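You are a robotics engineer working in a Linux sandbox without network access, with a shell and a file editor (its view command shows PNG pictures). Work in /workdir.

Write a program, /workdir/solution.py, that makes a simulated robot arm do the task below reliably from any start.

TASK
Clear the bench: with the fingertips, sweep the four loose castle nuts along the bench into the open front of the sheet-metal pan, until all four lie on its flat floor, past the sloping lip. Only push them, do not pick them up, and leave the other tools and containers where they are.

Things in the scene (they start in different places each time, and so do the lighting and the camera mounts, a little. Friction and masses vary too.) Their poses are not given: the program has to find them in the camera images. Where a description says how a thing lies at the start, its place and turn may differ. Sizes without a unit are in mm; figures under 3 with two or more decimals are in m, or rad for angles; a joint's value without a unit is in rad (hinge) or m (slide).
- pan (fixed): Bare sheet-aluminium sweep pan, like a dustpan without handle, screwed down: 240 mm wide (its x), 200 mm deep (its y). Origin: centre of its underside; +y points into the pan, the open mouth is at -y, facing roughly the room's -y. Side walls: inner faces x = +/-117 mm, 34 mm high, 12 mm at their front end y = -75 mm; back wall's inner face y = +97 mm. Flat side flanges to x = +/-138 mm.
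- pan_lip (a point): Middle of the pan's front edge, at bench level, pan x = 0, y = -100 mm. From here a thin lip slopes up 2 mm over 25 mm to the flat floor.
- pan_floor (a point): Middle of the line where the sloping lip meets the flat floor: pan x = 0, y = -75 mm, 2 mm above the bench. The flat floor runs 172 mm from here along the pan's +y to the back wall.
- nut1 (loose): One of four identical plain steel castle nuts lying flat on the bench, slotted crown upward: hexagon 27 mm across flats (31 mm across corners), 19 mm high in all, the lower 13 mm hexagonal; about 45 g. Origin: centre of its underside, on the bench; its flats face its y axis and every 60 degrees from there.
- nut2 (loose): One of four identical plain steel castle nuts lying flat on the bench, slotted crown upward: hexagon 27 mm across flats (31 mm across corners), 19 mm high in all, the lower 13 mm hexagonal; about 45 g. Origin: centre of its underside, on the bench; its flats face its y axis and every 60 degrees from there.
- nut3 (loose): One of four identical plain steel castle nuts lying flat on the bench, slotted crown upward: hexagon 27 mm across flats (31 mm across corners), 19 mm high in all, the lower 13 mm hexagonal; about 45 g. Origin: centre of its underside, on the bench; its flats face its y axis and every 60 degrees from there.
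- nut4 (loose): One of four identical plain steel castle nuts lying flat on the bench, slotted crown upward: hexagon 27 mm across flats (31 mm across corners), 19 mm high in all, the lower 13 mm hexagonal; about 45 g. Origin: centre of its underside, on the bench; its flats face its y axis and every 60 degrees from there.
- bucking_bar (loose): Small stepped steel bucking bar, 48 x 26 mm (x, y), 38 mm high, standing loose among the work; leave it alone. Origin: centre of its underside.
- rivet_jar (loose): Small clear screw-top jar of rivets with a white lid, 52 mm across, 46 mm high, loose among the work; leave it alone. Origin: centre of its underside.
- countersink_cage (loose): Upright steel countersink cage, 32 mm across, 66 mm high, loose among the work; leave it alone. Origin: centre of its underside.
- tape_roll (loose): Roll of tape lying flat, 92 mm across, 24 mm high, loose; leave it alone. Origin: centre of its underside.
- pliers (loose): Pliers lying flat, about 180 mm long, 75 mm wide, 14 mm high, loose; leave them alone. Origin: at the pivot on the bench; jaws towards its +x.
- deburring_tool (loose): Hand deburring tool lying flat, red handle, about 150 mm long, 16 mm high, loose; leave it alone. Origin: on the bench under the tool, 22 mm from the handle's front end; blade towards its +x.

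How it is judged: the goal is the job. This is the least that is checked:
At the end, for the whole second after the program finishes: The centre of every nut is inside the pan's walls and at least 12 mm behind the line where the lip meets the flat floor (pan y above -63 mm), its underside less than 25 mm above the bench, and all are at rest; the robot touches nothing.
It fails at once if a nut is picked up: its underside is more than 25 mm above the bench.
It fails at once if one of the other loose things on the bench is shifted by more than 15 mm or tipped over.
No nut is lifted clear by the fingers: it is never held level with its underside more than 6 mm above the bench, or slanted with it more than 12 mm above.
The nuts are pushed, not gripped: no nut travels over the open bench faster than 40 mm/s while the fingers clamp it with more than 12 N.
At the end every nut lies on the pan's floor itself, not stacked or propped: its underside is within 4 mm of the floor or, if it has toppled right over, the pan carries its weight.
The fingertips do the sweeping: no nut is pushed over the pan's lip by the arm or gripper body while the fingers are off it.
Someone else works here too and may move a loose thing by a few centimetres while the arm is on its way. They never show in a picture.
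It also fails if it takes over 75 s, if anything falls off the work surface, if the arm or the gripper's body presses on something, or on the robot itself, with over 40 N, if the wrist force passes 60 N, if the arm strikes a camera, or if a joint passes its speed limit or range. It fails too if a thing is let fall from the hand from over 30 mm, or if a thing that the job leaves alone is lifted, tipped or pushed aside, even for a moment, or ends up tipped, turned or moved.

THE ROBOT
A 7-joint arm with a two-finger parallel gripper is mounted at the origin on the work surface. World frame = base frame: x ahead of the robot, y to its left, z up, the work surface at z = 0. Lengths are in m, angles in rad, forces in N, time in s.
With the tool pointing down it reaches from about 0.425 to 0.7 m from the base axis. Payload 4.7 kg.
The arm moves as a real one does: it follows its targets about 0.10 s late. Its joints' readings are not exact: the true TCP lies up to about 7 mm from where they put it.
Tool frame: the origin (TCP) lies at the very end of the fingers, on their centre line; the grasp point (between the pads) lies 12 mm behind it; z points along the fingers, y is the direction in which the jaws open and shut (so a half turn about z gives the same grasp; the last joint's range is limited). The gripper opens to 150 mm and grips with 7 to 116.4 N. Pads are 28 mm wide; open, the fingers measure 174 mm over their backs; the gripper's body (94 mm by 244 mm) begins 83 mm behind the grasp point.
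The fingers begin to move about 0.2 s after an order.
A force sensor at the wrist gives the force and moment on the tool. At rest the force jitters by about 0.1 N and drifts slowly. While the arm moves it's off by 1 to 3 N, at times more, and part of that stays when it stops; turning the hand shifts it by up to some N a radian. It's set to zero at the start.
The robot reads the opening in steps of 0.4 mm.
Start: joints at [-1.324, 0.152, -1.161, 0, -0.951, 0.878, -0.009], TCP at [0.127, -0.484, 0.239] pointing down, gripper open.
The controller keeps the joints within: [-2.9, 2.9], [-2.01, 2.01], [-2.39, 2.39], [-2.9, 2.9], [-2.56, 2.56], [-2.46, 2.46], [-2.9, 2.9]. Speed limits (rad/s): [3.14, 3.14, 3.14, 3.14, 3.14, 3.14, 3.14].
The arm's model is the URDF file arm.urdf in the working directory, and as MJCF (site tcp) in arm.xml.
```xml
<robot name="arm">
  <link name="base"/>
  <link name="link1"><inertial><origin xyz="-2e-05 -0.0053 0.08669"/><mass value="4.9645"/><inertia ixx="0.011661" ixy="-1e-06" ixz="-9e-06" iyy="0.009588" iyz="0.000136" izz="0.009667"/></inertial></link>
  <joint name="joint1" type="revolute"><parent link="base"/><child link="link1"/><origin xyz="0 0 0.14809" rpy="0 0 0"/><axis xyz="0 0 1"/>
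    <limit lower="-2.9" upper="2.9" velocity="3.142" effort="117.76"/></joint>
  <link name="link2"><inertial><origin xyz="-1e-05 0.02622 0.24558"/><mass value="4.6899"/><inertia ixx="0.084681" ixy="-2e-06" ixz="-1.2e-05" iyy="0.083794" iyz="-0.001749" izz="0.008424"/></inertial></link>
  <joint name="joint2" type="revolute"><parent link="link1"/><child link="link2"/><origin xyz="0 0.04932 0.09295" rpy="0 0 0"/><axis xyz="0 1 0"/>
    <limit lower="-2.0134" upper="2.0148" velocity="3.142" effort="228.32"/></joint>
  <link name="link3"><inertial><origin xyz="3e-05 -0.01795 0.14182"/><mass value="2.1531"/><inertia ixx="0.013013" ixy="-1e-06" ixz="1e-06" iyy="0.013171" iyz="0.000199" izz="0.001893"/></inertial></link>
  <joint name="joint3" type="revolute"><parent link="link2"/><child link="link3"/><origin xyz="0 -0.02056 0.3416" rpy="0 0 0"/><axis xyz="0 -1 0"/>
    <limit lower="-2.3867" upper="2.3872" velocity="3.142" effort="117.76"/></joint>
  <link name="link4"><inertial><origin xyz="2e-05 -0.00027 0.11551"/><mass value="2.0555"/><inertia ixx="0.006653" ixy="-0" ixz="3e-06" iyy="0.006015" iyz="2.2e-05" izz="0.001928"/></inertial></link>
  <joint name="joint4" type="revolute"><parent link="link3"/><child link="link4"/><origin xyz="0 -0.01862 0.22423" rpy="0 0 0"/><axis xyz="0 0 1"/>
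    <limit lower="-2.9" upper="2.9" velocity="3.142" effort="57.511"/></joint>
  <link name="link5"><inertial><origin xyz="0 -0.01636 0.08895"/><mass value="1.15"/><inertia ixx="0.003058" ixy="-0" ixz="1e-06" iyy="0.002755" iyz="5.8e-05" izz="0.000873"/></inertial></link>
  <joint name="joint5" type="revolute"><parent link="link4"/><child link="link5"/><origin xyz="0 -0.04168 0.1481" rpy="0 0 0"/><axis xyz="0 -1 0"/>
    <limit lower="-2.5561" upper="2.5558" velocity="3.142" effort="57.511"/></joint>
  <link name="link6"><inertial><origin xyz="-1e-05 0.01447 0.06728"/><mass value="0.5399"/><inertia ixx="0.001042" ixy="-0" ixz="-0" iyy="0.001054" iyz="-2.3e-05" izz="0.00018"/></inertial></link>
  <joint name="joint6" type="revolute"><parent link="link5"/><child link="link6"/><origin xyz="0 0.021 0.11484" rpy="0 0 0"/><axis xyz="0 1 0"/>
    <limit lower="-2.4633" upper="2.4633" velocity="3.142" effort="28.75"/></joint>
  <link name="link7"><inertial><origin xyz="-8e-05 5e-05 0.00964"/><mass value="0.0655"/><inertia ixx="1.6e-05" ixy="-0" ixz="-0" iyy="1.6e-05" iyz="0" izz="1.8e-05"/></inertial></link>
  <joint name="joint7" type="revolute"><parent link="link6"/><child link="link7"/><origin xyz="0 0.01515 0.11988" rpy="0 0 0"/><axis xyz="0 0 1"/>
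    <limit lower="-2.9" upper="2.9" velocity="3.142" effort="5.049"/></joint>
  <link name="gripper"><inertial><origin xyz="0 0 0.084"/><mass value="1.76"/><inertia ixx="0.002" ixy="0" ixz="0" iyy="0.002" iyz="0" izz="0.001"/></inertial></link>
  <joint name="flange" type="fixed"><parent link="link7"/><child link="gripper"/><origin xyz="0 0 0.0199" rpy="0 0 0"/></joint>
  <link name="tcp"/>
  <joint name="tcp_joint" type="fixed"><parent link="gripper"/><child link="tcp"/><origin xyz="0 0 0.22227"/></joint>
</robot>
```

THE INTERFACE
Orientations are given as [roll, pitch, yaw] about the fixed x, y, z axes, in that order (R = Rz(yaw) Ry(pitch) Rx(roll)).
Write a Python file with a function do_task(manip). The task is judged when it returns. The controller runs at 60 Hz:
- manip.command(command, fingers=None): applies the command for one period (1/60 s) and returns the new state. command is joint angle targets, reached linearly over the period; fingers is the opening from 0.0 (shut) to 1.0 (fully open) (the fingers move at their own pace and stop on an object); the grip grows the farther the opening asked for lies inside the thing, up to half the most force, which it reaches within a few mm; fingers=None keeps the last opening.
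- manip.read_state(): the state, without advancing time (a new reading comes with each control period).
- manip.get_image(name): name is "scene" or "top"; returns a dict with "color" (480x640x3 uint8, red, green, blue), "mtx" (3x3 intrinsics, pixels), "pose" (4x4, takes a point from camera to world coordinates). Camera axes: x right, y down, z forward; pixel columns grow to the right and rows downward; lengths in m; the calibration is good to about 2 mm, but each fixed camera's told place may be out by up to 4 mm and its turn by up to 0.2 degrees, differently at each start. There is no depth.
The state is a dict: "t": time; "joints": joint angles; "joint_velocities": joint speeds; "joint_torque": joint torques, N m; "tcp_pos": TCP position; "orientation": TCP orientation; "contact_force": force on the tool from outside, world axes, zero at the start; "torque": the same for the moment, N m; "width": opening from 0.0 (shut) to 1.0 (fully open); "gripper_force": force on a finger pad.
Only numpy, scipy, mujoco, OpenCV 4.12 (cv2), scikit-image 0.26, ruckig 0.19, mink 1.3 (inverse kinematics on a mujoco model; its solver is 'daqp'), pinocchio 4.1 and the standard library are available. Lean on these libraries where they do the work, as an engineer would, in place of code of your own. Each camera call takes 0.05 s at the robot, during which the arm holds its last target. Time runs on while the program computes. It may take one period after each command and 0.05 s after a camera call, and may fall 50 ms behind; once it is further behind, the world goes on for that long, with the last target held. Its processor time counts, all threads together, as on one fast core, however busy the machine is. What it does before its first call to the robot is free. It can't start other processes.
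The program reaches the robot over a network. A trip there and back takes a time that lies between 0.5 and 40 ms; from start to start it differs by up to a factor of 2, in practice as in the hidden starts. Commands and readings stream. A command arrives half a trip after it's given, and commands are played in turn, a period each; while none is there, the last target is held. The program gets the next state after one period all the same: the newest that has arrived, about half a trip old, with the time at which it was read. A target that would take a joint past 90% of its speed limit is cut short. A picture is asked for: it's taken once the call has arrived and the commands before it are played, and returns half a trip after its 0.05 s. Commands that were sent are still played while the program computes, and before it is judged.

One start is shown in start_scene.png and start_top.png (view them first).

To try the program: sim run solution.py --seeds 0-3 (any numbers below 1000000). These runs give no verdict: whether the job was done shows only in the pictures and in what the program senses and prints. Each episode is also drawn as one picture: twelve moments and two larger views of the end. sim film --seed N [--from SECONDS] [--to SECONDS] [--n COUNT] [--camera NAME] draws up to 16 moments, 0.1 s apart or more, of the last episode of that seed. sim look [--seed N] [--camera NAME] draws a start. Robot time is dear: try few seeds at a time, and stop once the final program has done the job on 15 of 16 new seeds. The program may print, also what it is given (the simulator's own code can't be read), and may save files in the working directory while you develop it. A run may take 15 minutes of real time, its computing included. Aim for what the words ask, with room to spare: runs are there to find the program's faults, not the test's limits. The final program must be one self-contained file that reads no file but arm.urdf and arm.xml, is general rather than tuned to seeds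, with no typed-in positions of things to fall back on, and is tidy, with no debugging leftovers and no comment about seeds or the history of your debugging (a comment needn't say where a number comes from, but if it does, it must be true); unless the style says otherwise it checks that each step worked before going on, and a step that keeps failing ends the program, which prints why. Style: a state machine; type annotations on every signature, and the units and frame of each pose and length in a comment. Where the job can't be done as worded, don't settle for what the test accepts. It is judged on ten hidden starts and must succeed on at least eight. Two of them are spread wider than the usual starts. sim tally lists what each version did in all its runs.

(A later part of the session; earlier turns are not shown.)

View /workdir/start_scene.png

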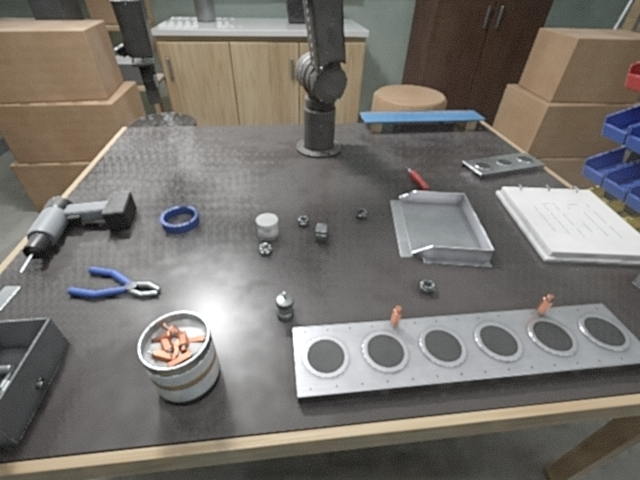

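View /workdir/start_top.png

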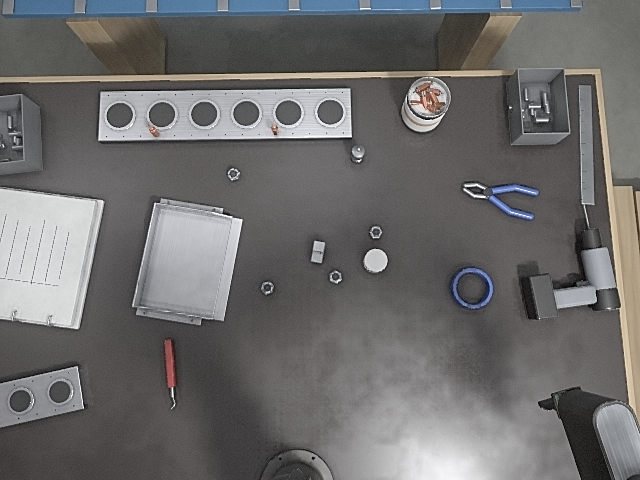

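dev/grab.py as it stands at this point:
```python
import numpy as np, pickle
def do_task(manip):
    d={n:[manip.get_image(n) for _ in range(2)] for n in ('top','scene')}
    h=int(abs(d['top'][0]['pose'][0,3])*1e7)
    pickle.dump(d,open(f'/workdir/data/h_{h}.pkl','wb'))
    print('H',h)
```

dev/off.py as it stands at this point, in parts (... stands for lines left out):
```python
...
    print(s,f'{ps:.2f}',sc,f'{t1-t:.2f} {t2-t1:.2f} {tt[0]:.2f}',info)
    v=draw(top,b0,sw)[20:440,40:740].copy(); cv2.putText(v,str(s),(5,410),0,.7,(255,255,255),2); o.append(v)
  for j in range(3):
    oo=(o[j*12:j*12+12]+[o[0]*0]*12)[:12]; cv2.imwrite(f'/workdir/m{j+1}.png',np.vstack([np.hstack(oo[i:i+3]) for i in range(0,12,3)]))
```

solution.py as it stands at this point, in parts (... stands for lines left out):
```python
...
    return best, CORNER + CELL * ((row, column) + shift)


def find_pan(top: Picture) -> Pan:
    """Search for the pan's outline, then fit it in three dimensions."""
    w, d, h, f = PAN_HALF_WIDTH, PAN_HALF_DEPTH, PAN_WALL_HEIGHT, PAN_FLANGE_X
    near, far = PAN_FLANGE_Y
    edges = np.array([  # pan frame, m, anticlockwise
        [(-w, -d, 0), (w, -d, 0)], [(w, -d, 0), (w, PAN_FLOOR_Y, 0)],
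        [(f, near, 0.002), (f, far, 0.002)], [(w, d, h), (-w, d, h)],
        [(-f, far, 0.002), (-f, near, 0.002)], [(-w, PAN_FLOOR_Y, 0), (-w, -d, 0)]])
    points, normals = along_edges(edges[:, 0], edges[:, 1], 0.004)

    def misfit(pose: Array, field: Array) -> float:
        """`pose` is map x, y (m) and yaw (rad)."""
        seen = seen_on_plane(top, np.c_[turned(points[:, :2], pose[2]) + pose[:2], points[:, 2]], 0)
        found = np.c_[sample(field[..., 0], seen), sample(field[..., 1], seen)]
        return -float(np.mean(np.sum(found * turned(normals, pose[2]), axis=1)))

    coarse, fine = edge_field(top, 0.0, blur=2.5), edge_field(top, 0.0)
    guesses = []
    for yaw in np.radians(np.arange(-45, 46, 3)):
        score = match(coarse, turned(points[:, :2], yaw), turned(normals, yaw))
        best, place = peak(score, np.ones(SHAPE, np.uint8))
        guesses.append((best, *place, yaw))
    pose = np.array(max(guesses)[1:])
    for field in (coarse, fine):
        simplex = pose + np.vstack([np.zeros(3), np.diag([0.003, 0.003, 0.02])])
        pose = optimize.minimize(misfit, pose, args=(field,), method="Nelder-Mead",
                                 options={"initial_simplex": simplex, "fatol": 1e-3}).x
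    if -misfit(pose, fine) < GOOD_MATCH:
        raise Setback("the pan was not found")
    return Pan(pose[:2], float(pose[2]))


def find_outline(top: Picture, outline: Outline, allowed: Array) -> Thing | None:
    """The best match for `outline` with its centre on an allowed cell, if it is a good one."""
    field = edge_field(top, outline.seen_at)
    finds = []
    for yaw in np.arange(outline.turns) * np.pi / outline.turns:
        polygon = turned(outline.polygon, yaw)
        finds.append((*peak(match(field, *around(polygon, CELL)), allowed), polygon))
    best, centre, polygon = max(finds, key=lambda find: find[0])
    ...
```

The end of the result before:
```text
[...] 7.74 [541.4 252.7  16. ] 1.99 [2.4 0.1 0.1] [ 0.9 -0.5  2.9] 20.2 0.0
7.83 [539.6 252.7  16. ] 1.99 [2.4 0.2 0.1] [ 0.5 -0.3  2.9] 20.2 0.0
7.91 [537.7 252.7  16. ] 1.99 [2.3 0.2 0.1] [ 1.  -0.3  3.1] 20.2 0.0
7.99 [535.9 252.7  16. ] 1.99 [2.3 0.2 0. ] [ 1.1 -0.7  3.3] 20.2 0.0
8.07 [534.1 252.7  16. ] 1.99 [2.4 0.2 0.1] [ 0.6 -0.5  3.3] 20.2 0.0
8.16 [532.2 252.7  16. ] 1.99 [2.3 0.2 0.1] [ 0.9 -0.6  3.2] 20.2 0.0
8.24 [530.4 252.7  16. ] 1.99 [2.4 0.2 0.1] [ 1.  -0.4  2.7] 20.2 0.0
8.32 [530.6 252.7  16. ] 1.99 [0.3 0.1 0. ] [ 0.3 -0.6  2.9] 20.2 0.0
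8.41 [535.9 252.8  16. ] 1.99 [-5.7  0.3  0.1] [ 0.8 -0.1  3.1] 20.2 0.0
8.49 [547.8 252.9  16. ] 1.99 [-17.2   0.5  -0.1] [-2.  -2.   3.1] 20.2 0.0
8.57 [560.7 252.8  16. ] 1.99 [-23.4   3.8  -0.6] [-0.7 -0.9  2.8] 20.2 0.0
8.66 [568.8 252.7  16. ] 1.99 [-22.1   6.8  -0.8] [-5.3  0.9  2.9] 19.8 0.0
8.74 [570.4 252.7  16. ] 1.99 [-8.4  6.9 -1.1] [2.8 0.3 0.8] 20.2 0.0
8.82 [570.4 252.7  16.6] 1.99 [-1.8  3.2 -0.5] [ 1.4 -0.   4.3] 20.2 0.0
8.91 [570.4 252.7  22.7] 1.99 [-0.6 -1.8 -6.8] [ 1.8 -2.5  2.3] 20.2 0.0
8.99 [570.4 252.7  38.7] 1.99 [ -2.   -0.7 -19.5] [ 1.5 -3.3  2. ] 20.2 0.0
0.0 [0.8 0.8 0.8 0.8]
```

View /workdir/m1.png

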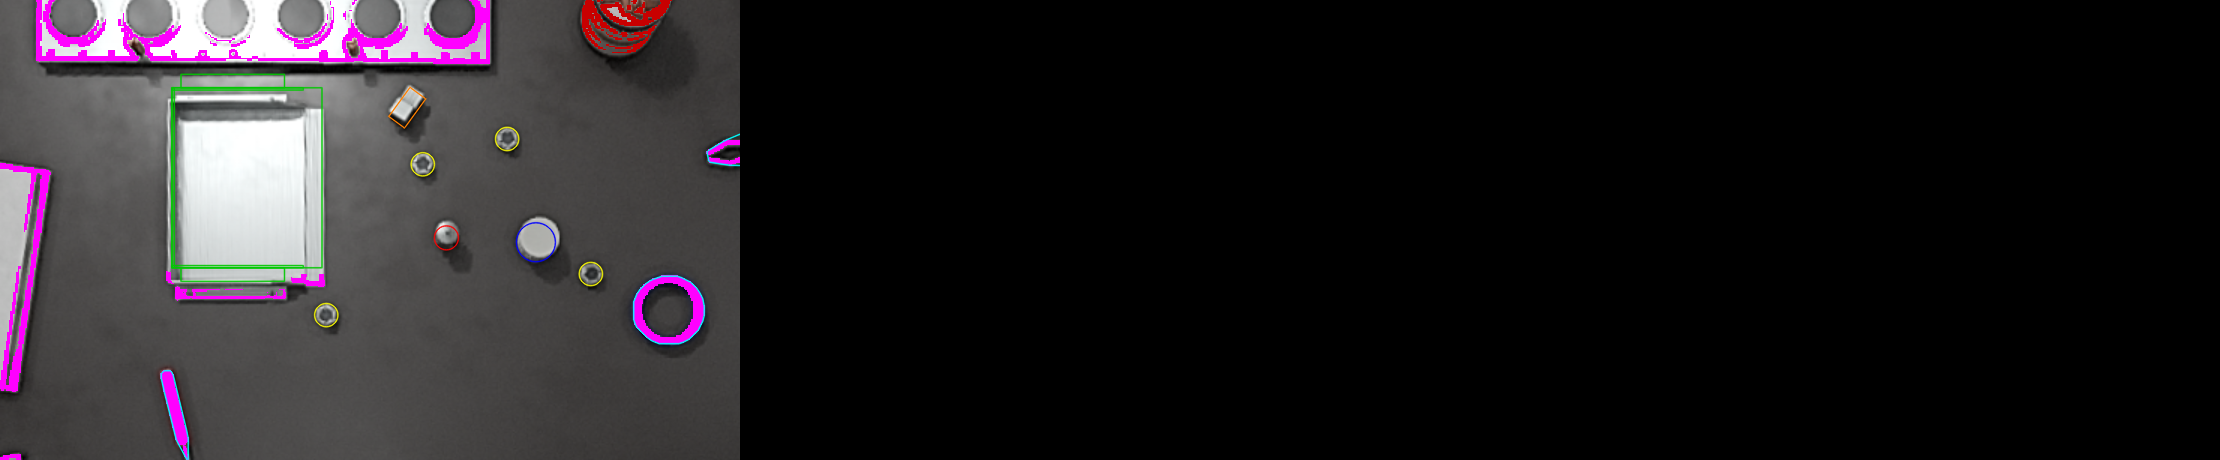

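```bash
cd /workdir; python3 - <<'E'
s=open('solution.py').read()
def rep(a,b):
    global s
    assert s.count(a)==1,a
    s=s.replace(a,b)
def between(a,b,new):
    global s
    i=s.index(a); j=s.index(b,i); s=s[:i]+new+s[j:]
between("def find_pan","def find_outline",'''def find_pan(top: Picture) -> Pan:
    """Search for the pan's outline, then refine the best few guesses in three dimensions."""
    w, d, h, f = PAN_HALF_WIDTH, PAN_HALF_DEPTH, PAN_WALL_HEIGHT, PAN_FLANGE_X
    near, far = PAN_FLANGE_Y
    edges = np.array([  # pan frame, m, anticlockwise
        [(-w, -d, 0), (w, -d, 0)], [(w, -d, 0), (w, PAN_FLOOR_Y, 0)],
        [(f, near, 0), (f, far, 0)], [(w, d, h), (-w, d, h)],
        [(-f, far, 0), (-f, near, 0)], [(-w, PAN_FLOOR_Y, 0), (-w, -d, 0)]])
    points, normals = along_edges(edges[:, 0], edges[:, 1], 0.004)
    levels = [(edge_field(top, z, blur=1.2), points[:, 2] == z) for z in (0.0, h)]
    guesses = []
    for yaw in np.radians(np.arange(-36, 37, 2)):
        score = sum(part.mean() * match(field, turned(points[part, :2], yaw), turned(normals[part], yaw))
                    for field, part in levels).astype(np.float32)
        allowed = np.ones(SHAPE, np.uint8)
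        for _ in range(2):
            best, place = peak(score, allowed)
            guesses.append((best, *place, yaw))
            paint(allowed, circle(0.012) + place, 0)
    sharp = edge_field(top, 0.0)

    def misfit(pose: Array) -> float:
        """`pose` is map x, y (m) and yaw (rad)."""
        seen = seen_on_plane(top, np.c_[turned(points[:, :2], pose[2]) + pose[:2], points[:, 2]], 0)
        found = np.c_[sample(sharp[..., 0], seen), sample(sharp[..., 1], seen)]
        return -float(np.mean(np.sum(found * turned(normals, pose[2]), axis=1)))

    simplex = np.vstack([np.zeros(3), np.diag([0.002, 0.002, 0.015])])
    fits = [optimize.minimize(misfit, pose, method="Nelder-Mead",
                              options={"initial_simplex": simplex + pose, "fatol": 1e-3})
            for pose in np.array(sorted(guesses)[-5:])[:, 1:]]
    fit = min(fits, key=lambda fit: fit.fun)
    if -fit.fun < GOOD_MATCH:
        raise Setback("the pan was not found")
    return Pan(fit.x[:2], float(fit.x[2]))


''')
open('solution.py','w').write(s)
E
sim run dev/grab.py --seeds 200-259 > log.txt; awk '/^seed.*ran/{s=$2} /H /{sub(":","",s); print "mv data/h_"$2".pkl data/g_"s".pkl"}' log.txt | sh
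cat > dev/p14.py <<'E'
from off import *
np.set_printoptions(precision=2,suppress=True,linewidth=200)
fits=[]; _m=S.optimize.minimize
def mm(*a,**k): r=_m(*a,**k); fits.append(r); return r
S.optimize.minimize=mm
o=[]
for s in [105]+list(range(30))+list(range(200,260)):
    if s==105: top=pickle.load(open('/workdir/data/r_105.pkl','rb'))['pics'][0][2]; top['color']=top['color'].astype(np.float32)
    else: top=load(s)
    fits.clear(); t=time.process_time(); pan=S.find_pan(top); t=time.process_time()-t; scores.clear(); b=b0=S.survey(top,top,pan,[]); sc=np.array(scores[:5]+[max(scores[5:20]),scores[20]])
    best=-min(f.fun for f in fits); other=max([-f.fun for f in fits if np.linalg.norm(f.x[:2]-pan.origin)>.005] or [0]); first=np.linalg.norm(fits[-1].x[:2]-pan.origin)<.003
    sw=[];info=[]
    if s>100:
      while b.loose_nuts():
        c=[w for w in (S.plan_sweep(b,n) for n in b.loose_nuts()) if w and abs(w.spins()).max()<S.MAX_SPIN]
        if not c: info.append(-1); break
        w=min(c,key=lambda w:w.cost); sw.append(w); occ=b.clutter.copy()
        for k in b.others: S.paint(occ,k.footprint)
        D=S.distance_to(occ); info.append(round(1000*float(min(S.sample(D,S.turned(S.FINGER_POINTS,h)+p).min() for p,h in zip(w.path[::3],w.headings[::3])))))
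        b=S.Bench(pan,[n if np.linalg.norm(n.centre-w.path[15])>.006 else S.Thing('nut',w.path[-1],S.circle(.0155)+w.path[-1],.019) for n in b.nuts],b.others,b.tools,b.clutter,b.bulky)
      v=cv2.resize(draw(top,b0,sw)[20:440,40:740],None,fx=.6,fy=.6,interpolation=cv2.INTER_AREA); cv2.putText(v,str(s),(5,245),0,.6,(255,255,255),2); o.append(v)
    print(s,f'pan {best:.2f}/{other:.2f} {int(first)} {t:.1f}s',pan.origin,round(np.degrees(pan.yaw)),len(b0.nuts),len(b0.others),sc[3:],info)
for j in range(2):
    oo=o[j*30:j*30+30]; cv2.imwrite(f'/workdir/m{j+1}.png',np.vstack([np.hstack(oo[i:i+5]) for i in range(0,30,5)]))
E
OMP_NUM_THREADS=1 OPENBLAS_NUM_THREADS=1 python3 dev/p14.py
```

View /workdir/m1.png

View /workdir/m2.png

```text
105 pan 0.88/0.77 1 1.1s [0.62 0.19] 0 4 3 [0.75 0.87 0.78 0.79] [27, 87, 36, 33]
0 pan 0.87/0.62 1 1.0s [0.55 0.29] -12 4 3 [0.79 0.86 0.81 0.75] []
1 pan 0.86/0.61 1 0.9s [0.6  0.23] 11 4 3 [0.78 0.86 0.74 0.7 ] []
2 pan 0.85/0.60 1 0.9s [0.59 0.19] -10 4 3 [0.77 0.87 0.75 0.77] []
3 pan 0.87/0.59 1 1.0s [0.58 0.25] 2 4 3 [0.79 0.89 0.76 0.8 ] []
4 pan 0.89/0.61 1 0.9s [0.58 0.32] -11 4 3 [0.73 0.85 0.77 0.8 ] []
5 pan 0.86/0.61 1 0.9s [0.6  0.19] -6 4 3 [0.76 0.85 0.77 0.82] []
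6 pan 0.87/0.60 1 0.9s [0.6  0.16] -3 4 2 [0.75 0.88 0.82 0.43] []
7 pan 0.89/0.63 1 1.0s [0.57 0.26] -7 4 3 [0.82 0.9  0.74 0.79] []
8 pan 0.89/0.60 1 0.9s [0.55 0.25] 7 4 3 [0.84 0.89 0.81 0.68] []
9 pan 0.86/0.60 1 0.9s [0.59 0.27] 7 4 3 [0.8  0.88 0.82 0.75] []
10 pan 0.87/0.59 1 1.0s [0.58 0.26] -9 4 3 [0.79 0.86 0.79 0.79] []
11 pan 0.87/0.59 1 1.0s [0.5 0.3] -12 4 3 [0.79 0.87 0.78 0.82] []
12 pan 0.90/0.64 1 0.9s [0.59 0.25] -8 4 3 [0.84 0.9  0.84 0.82] []
13 pan 0.83/0.58 1 0.9s [0.56 0.25] -6 4 3 [0.81 0.88 0.84 0.82] []
14 pan 0.88/0.64 1 0.9s [0.52 0.18] 9 4 3 [0.81 0.91 0.69 0.76] []
15 pan 0.88/0.64 1 0.9s [0.55 0.31] -11 4 3 [0.78 0.89 0.87 0.79] []
16 pan 0.89/0.62 1 0.9s [0.59 0.3 ] -4 4 3 [0.81 0.86 0.8  0.8 ] []
17 pan 0.87/0.64 1 0.9s [0.5  0.18] -3 4 3 [0.72 0.86 0.7  0.79] []
18 pan 0.88/0.61 1 0.9s [0.6  0.28] -10 4 3 [0.76 0.86 0.75 0.79] []
19 pan 0.89/0.64 1 1.0s [0.5  0.18] -11 4 3 [0.76 0.86 0.81 0.81] []
20 pan 0.88/0.61 1 1.0s [0.53 0.18] 1 4 3 [0.78 0.86 0.79 0.81] []
21 pan 0.83/0.61 1 0.9s [0.62 0.24] -10 4 3 [0.73 0.88 0.81 0.7 ] []
22 pan 0.88/0.64 1 0.9s [0.52 0.27] 4 4 3 [0.8  0.89 0.82 0.83] []
23 pan 0.89/0.65 1 0.9s [0.47 0.33] -10 4 3 [0.73 0.89 0.85 0.81] []
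24 pan 0.88/0.62 1 0.9s [0.58 0.21] 0 4 3 [0.74 0.88 0.79 0.81] []
25 pan 0.88/0.65 1 0.9s [0.56 0.14] -3 4 3 [0.8  0.89 0.75 0.76] []
26 pan 0.88/0.60 1 1.0s [0.49 0.27] 5 4 3 [0.78 0.9  0.79 0.81] []
27 pan 0.88/0.65 1 1.0s [0.59 0.24] -4 4 3 [0.82 0.9  0.79 0.82] []
28 pan 0.89/0.68 1 1.0s [0.61 0.27] -11 4 3 [0.82 0.9  0.75 0.75] []
29 pan 0.87/0.63 1 1.0s [0.59 0.19] -6 4 3 [0.8  0.88 0.82 0.79] []
200 pan 0.88/0.61 1 1.0s [0.54 0.23] -8 4 3 [0.77 0.86 0.82 0.78] [44, 80, 41, 26]
201 pan 0.89/0.61 1 1.1s [0.53 0.19] 2 4 3 [0.81 0.87 0.81 0.78] [71, 34, 42, 27]
202 pan 0.88/0.61 1 0.9s [0.47 0.26] 5 4 3 [0.73 0.88 0.79 0.74] [77, 99, 74, 15]
203 pan 0.87/0.59 1 1.0s [0.57 0.33] -7 4 3 [0.79 0.83 0.83 0.78] [99, 36, 71, 31]
204 pan 0.89/0.64 1 1.1s [0.6  0.27] -7 4 3 [0.82 0.9  0.8  0.79] [25, 124, 32, 34]
205 pan 0.89/0.64 1 1.1s [0.46 0.23] -8 4 3 [0.82 0.9  0.71 0.84] [48, 26, 36, 22]
206 pan 0.88/0.60 1 1.0s [0.61 0.2 ] -4 4 3 [0.79 0.87 0.82 0.78] [30, 34, 25, 24]
207 pan 0.89/0.64 1 1.1s [0.6 0.3] 2 4 3 [0.82 0.89 0.81 0.74] [126, 111, 27, 19]
208 pan 0.88/0.63 1 1.0s [0.6  0.26] 1 4 3 [0.79 0.85 0.82 0.74] [37, 31, 31, 30]
209 pan 0.88/0.62 1 1.0s [0.59 0.23] -12 4 3 [0.75 0.88 0.81 0.72] [28, 23, 21, 31]
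210 pan 0.90/0.65 1 1.0s [0.56 0.24] 3 4 3 [0.82 0.89 0.84 0.59] [60, 41, 22, 32]
211 pan 0.88/0.59 1 1.0s [0.58 0.25] 4 4 3 [0.72 0.78 0.82 0.72] [118, 85, 32, 47]
212 pan 0.82/0.55 1 0.9s [0.56 0.26] 7 4 3 [0.68 0.87 0.71 0.75] [129, 27, 29, 34]
213 pan 0.87/0.63 1 1.0s [0.56 0.28] -2 4 3 [0.68 0.9  0.82 0.78] [46, 51, 22, 21]
214 pan 0.88/0.63 1 0.9s [0.49 0.28] 10 4 3 [0.75 0.86 0.82 0.78] [87, 32, 31, 40]
215 pan 0.86/0.63 1 1.1s [0.61 0.26] 9 4 3 [0.71 0.88 0.8  0.76] [29, 49, 28, 20]
216 pan 0.86/0.62 1 1.0s [0.54 0.31] 3 4 3 [0.81 0.87 0.79 0.81] [80, 66, 24, 49]
217 pan 0.89/0.60 1 1.0s [0.59 0.18] 4 4 3 [0.8  0.87 0.74 0.64] [31, 35, 24, 23]
218 pan 0.85/0.61 1 1.0s [0.55 0.23] 3 4 3 [0.81 0.9  0.83 0.8 ] [61, 35, 23, 34]
219 pan 0.89/0.62 1 1.1s [0.57 0.28] 12 4 3 [0.81 0.87 0.77 0.79] [57, 36, 30, 18]
220 pan 0.89/0.63 1 1.0s [0.58 0.24] 11 4 3 [0.8  0.88 0.83 0.74] [72, 42, 24, 25]
221 pan 0.87/0.62 1 1.0s [0.6 0.2] 4 4 3 [0.74 0.86 0.78 0.77] [40, 26, 25, 22]
222 pan 0.85/0.60 1 1.0s [0.58 0.17] 10 4 3 [0.76 0.85 0.79 0.68] [36, 26, 37, 29]
223 pan 0.87/0.59 1 0.9s [0.55 0.22] -5 4 3 [0.78 0.88 0.8  0.77] [58, 27, 28, 31]
224 pan 0.88/0.62 1 1.0s [0.53 0.24] -10 4 2 [0.76 0.9  0.82 0.51] [49, 25, 29, 31]
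225 pan 0.88/0.64 1 0.9s [0.48 0.2 ] -7 4 3 [0.83 0.9  0.78 0.75] [69, 29, 86, 31]
226 pan 0.88/0.63 1 0.9s [0.59 0.29] 8 4 3 [0.79 0.89 0.8  0.83] [41, 23, 56, 26]
227 pan 0.88/0.71 1 0.9s [0.61 0.26] -3 4 3 [0.78 0.89 0.82 0.79] [59, 146, 34, 19]
228 pan 0.87/0.62 1 1.0s [0.57 0.29] -6 4 3 [0.8  0.89 0.81 0.79] [93, 33, 26, 27]
229 pan 0.88/0.56 1 0.9s [0.56 0.32] -5 4 3 [0.8  0.83 0.8  0.75] [103, 37, 24, 26]
230 pan 0.88/0.63 1 1.0s [0.5 0.3] 13 4 3 [0.77 0.89 0.83 0.74] [88, 38, 26, 29]
231 pan 0.87/0.63 1 1.0s [0.57 0.29] -2 4 3 [0.77 0.85 0.78 0.78] [76, 34, 39, 31]
232 pan 0.90/0.64 1 1.0s [0.61 0.27] -6 4 3 [0.79 0.84 0.84 0.81] [23, 45, 26, 18]
233 pan 0.86/0.57 1 0.9s [0.57 0.21] -1 4 3 [0.82 0.88 0.84 0.8 ] [35, 32, 21, 32]
234 pan 0.90/0.65 1 1.0s [0.49 0.22] -5 4 3 [0.78 0.87 0.84 0.75] [95, 36, 40, 29]
235 pan 0.84/0.59 1 0.9s [0.52 0.27] -10 4 3 [0.78 0.89 0.79 0.75] [25, 26, 30, 30]
236 pan 0.89/0.64 1 0.9s [0.61 0.21] 6 4 3 [0.77 0.89 0.77 0.79] [34, 24, 60, 29]
237 pan 0.88/0.64 1 0.9s [0.54 0.24] 7 4 3 [0.83 0.9  0.79 0.81] [96, 68, 25, 37]
238 pan 0.85/0.62 1 0.9s [0.51 0.31] 2 4 3 [0.83 0.88 0.75 0.83] [44, 35, 29, 30]
239 pan 0.88/0.63 1 1.0s [0.57 0.31] -2 4 3 [0.77 0.88 0.78 0.82] [70, 31, 32, 25]
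240 pan 0.86/0.57 1 0.9s [0.58 0.29] -2 4 3 [0.76 0.91 0.75 0.77] [124, 112, 33, 35]
241 pan 0.86/0.60 1 1.0s [0.48 0.28] -2 4 3 [0.78 0.88 0.81 0.8 ] [75, 47, 35, 61]
242 pan 0.87/0.62 1 0.9s [0.51 0.18] -9 4 3 [0.77 0.88 0.81 0.73] [61, 26, 20, 26]
243 pan 0.90/0.64 1 1.0s [0.52 0.3 ] 11 4 3 [0.77 0.88 0.77 0.73] [93, 28, 29, 63]
244 pan 0.88/0.62 1 0.9s [0.58 0.15] 4 4 3 [0.77 0.88 0.76 0.79] [47, 26, 31, 31]
245 pan 0.86/0.62 1 0.9s [0.53 0.33] -10 4 3 [0.82 0.88 0.78 0.8 ] [80, 46, 35, 22]
246 pan 0.88/0.58 1 0.9s [0.5  0.16] 6 4 3 [0.78 0.85 0.81 0.78] [46, 31, 39, 21]
247 pan 0.87/0.59 1 0.9s [0.51 0.27] 2 4 3 [0.77 0.87 0.82 0.77] [79, 28, 45, 32]
248 pan 0.85/0.62 1 0.8s [0.45 0.27] 7 4 3 [0.8  0.89 0.83 0.78] [129, 32, 53, 63]
249 pan 0.89/0.61 1 0.9s [0.58 0.3 ] -11 4 3 [0.78 0.86 0.82 0.78] [92, 25, 73, 28]
250 pan 0.89/0.59 1 0.9s [0.51 0.28] -7 4 3 [0.77 0.86 0.79 0.74] [56, 79, 36, 30]
251 pan 0.89/0.63 1 0.9s [0.56 0.3 ] -3 4 3 [0.83 0.9  0.83 0.81] [38, 36, 31, 49]
252 pan 0.88/0.64 1 0.9s [0.61 0.28] 2 4 3 [0.81 0.86 0.8  0.8 ] [67, 22, 32, 27]
253 pan 0.89/0.64 1 0.9s [0.57 0.27] 5 4 3 [0.8  0.9  0.8  0.79] [62, 100, 37, 17]
254 pan 0.85/0.60 1 0.9s [0.55 0.2 ] -8 4 3 [0.81 0.87 0.77 0.79] [70, 43, 45, 39]
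255 pan 0.88/0.70 1 1.0s [0.62 0.19] 2 4 3 [0.79 0.86 0.79 0.81] [48, 41, 27, 21]
256 pan 0.88/0.61 1 0.9s [0.5  0.29] -1 4 3 [0.78 0.9  0.79 0.74] [63, 99, 31, 46]
257 pan 0.86/0.60 1 0.9s [0.53 0.21] 11 4 3 [0.78 0.89 0.78 0.76] [38, 34, 28, 28]
258 pan 0.85/0.60 1 1.0s [0.5  0.27] -10 4 3 [0.71 0.84 0.82 0.84] [98, 19, 23, 32]
259 pan 0.89/0.64 1 0.9s [0.6  0.19] 4 4 3 [0.83 0.89 0.83 0.8 ] [41, 33, 30, 31]
```

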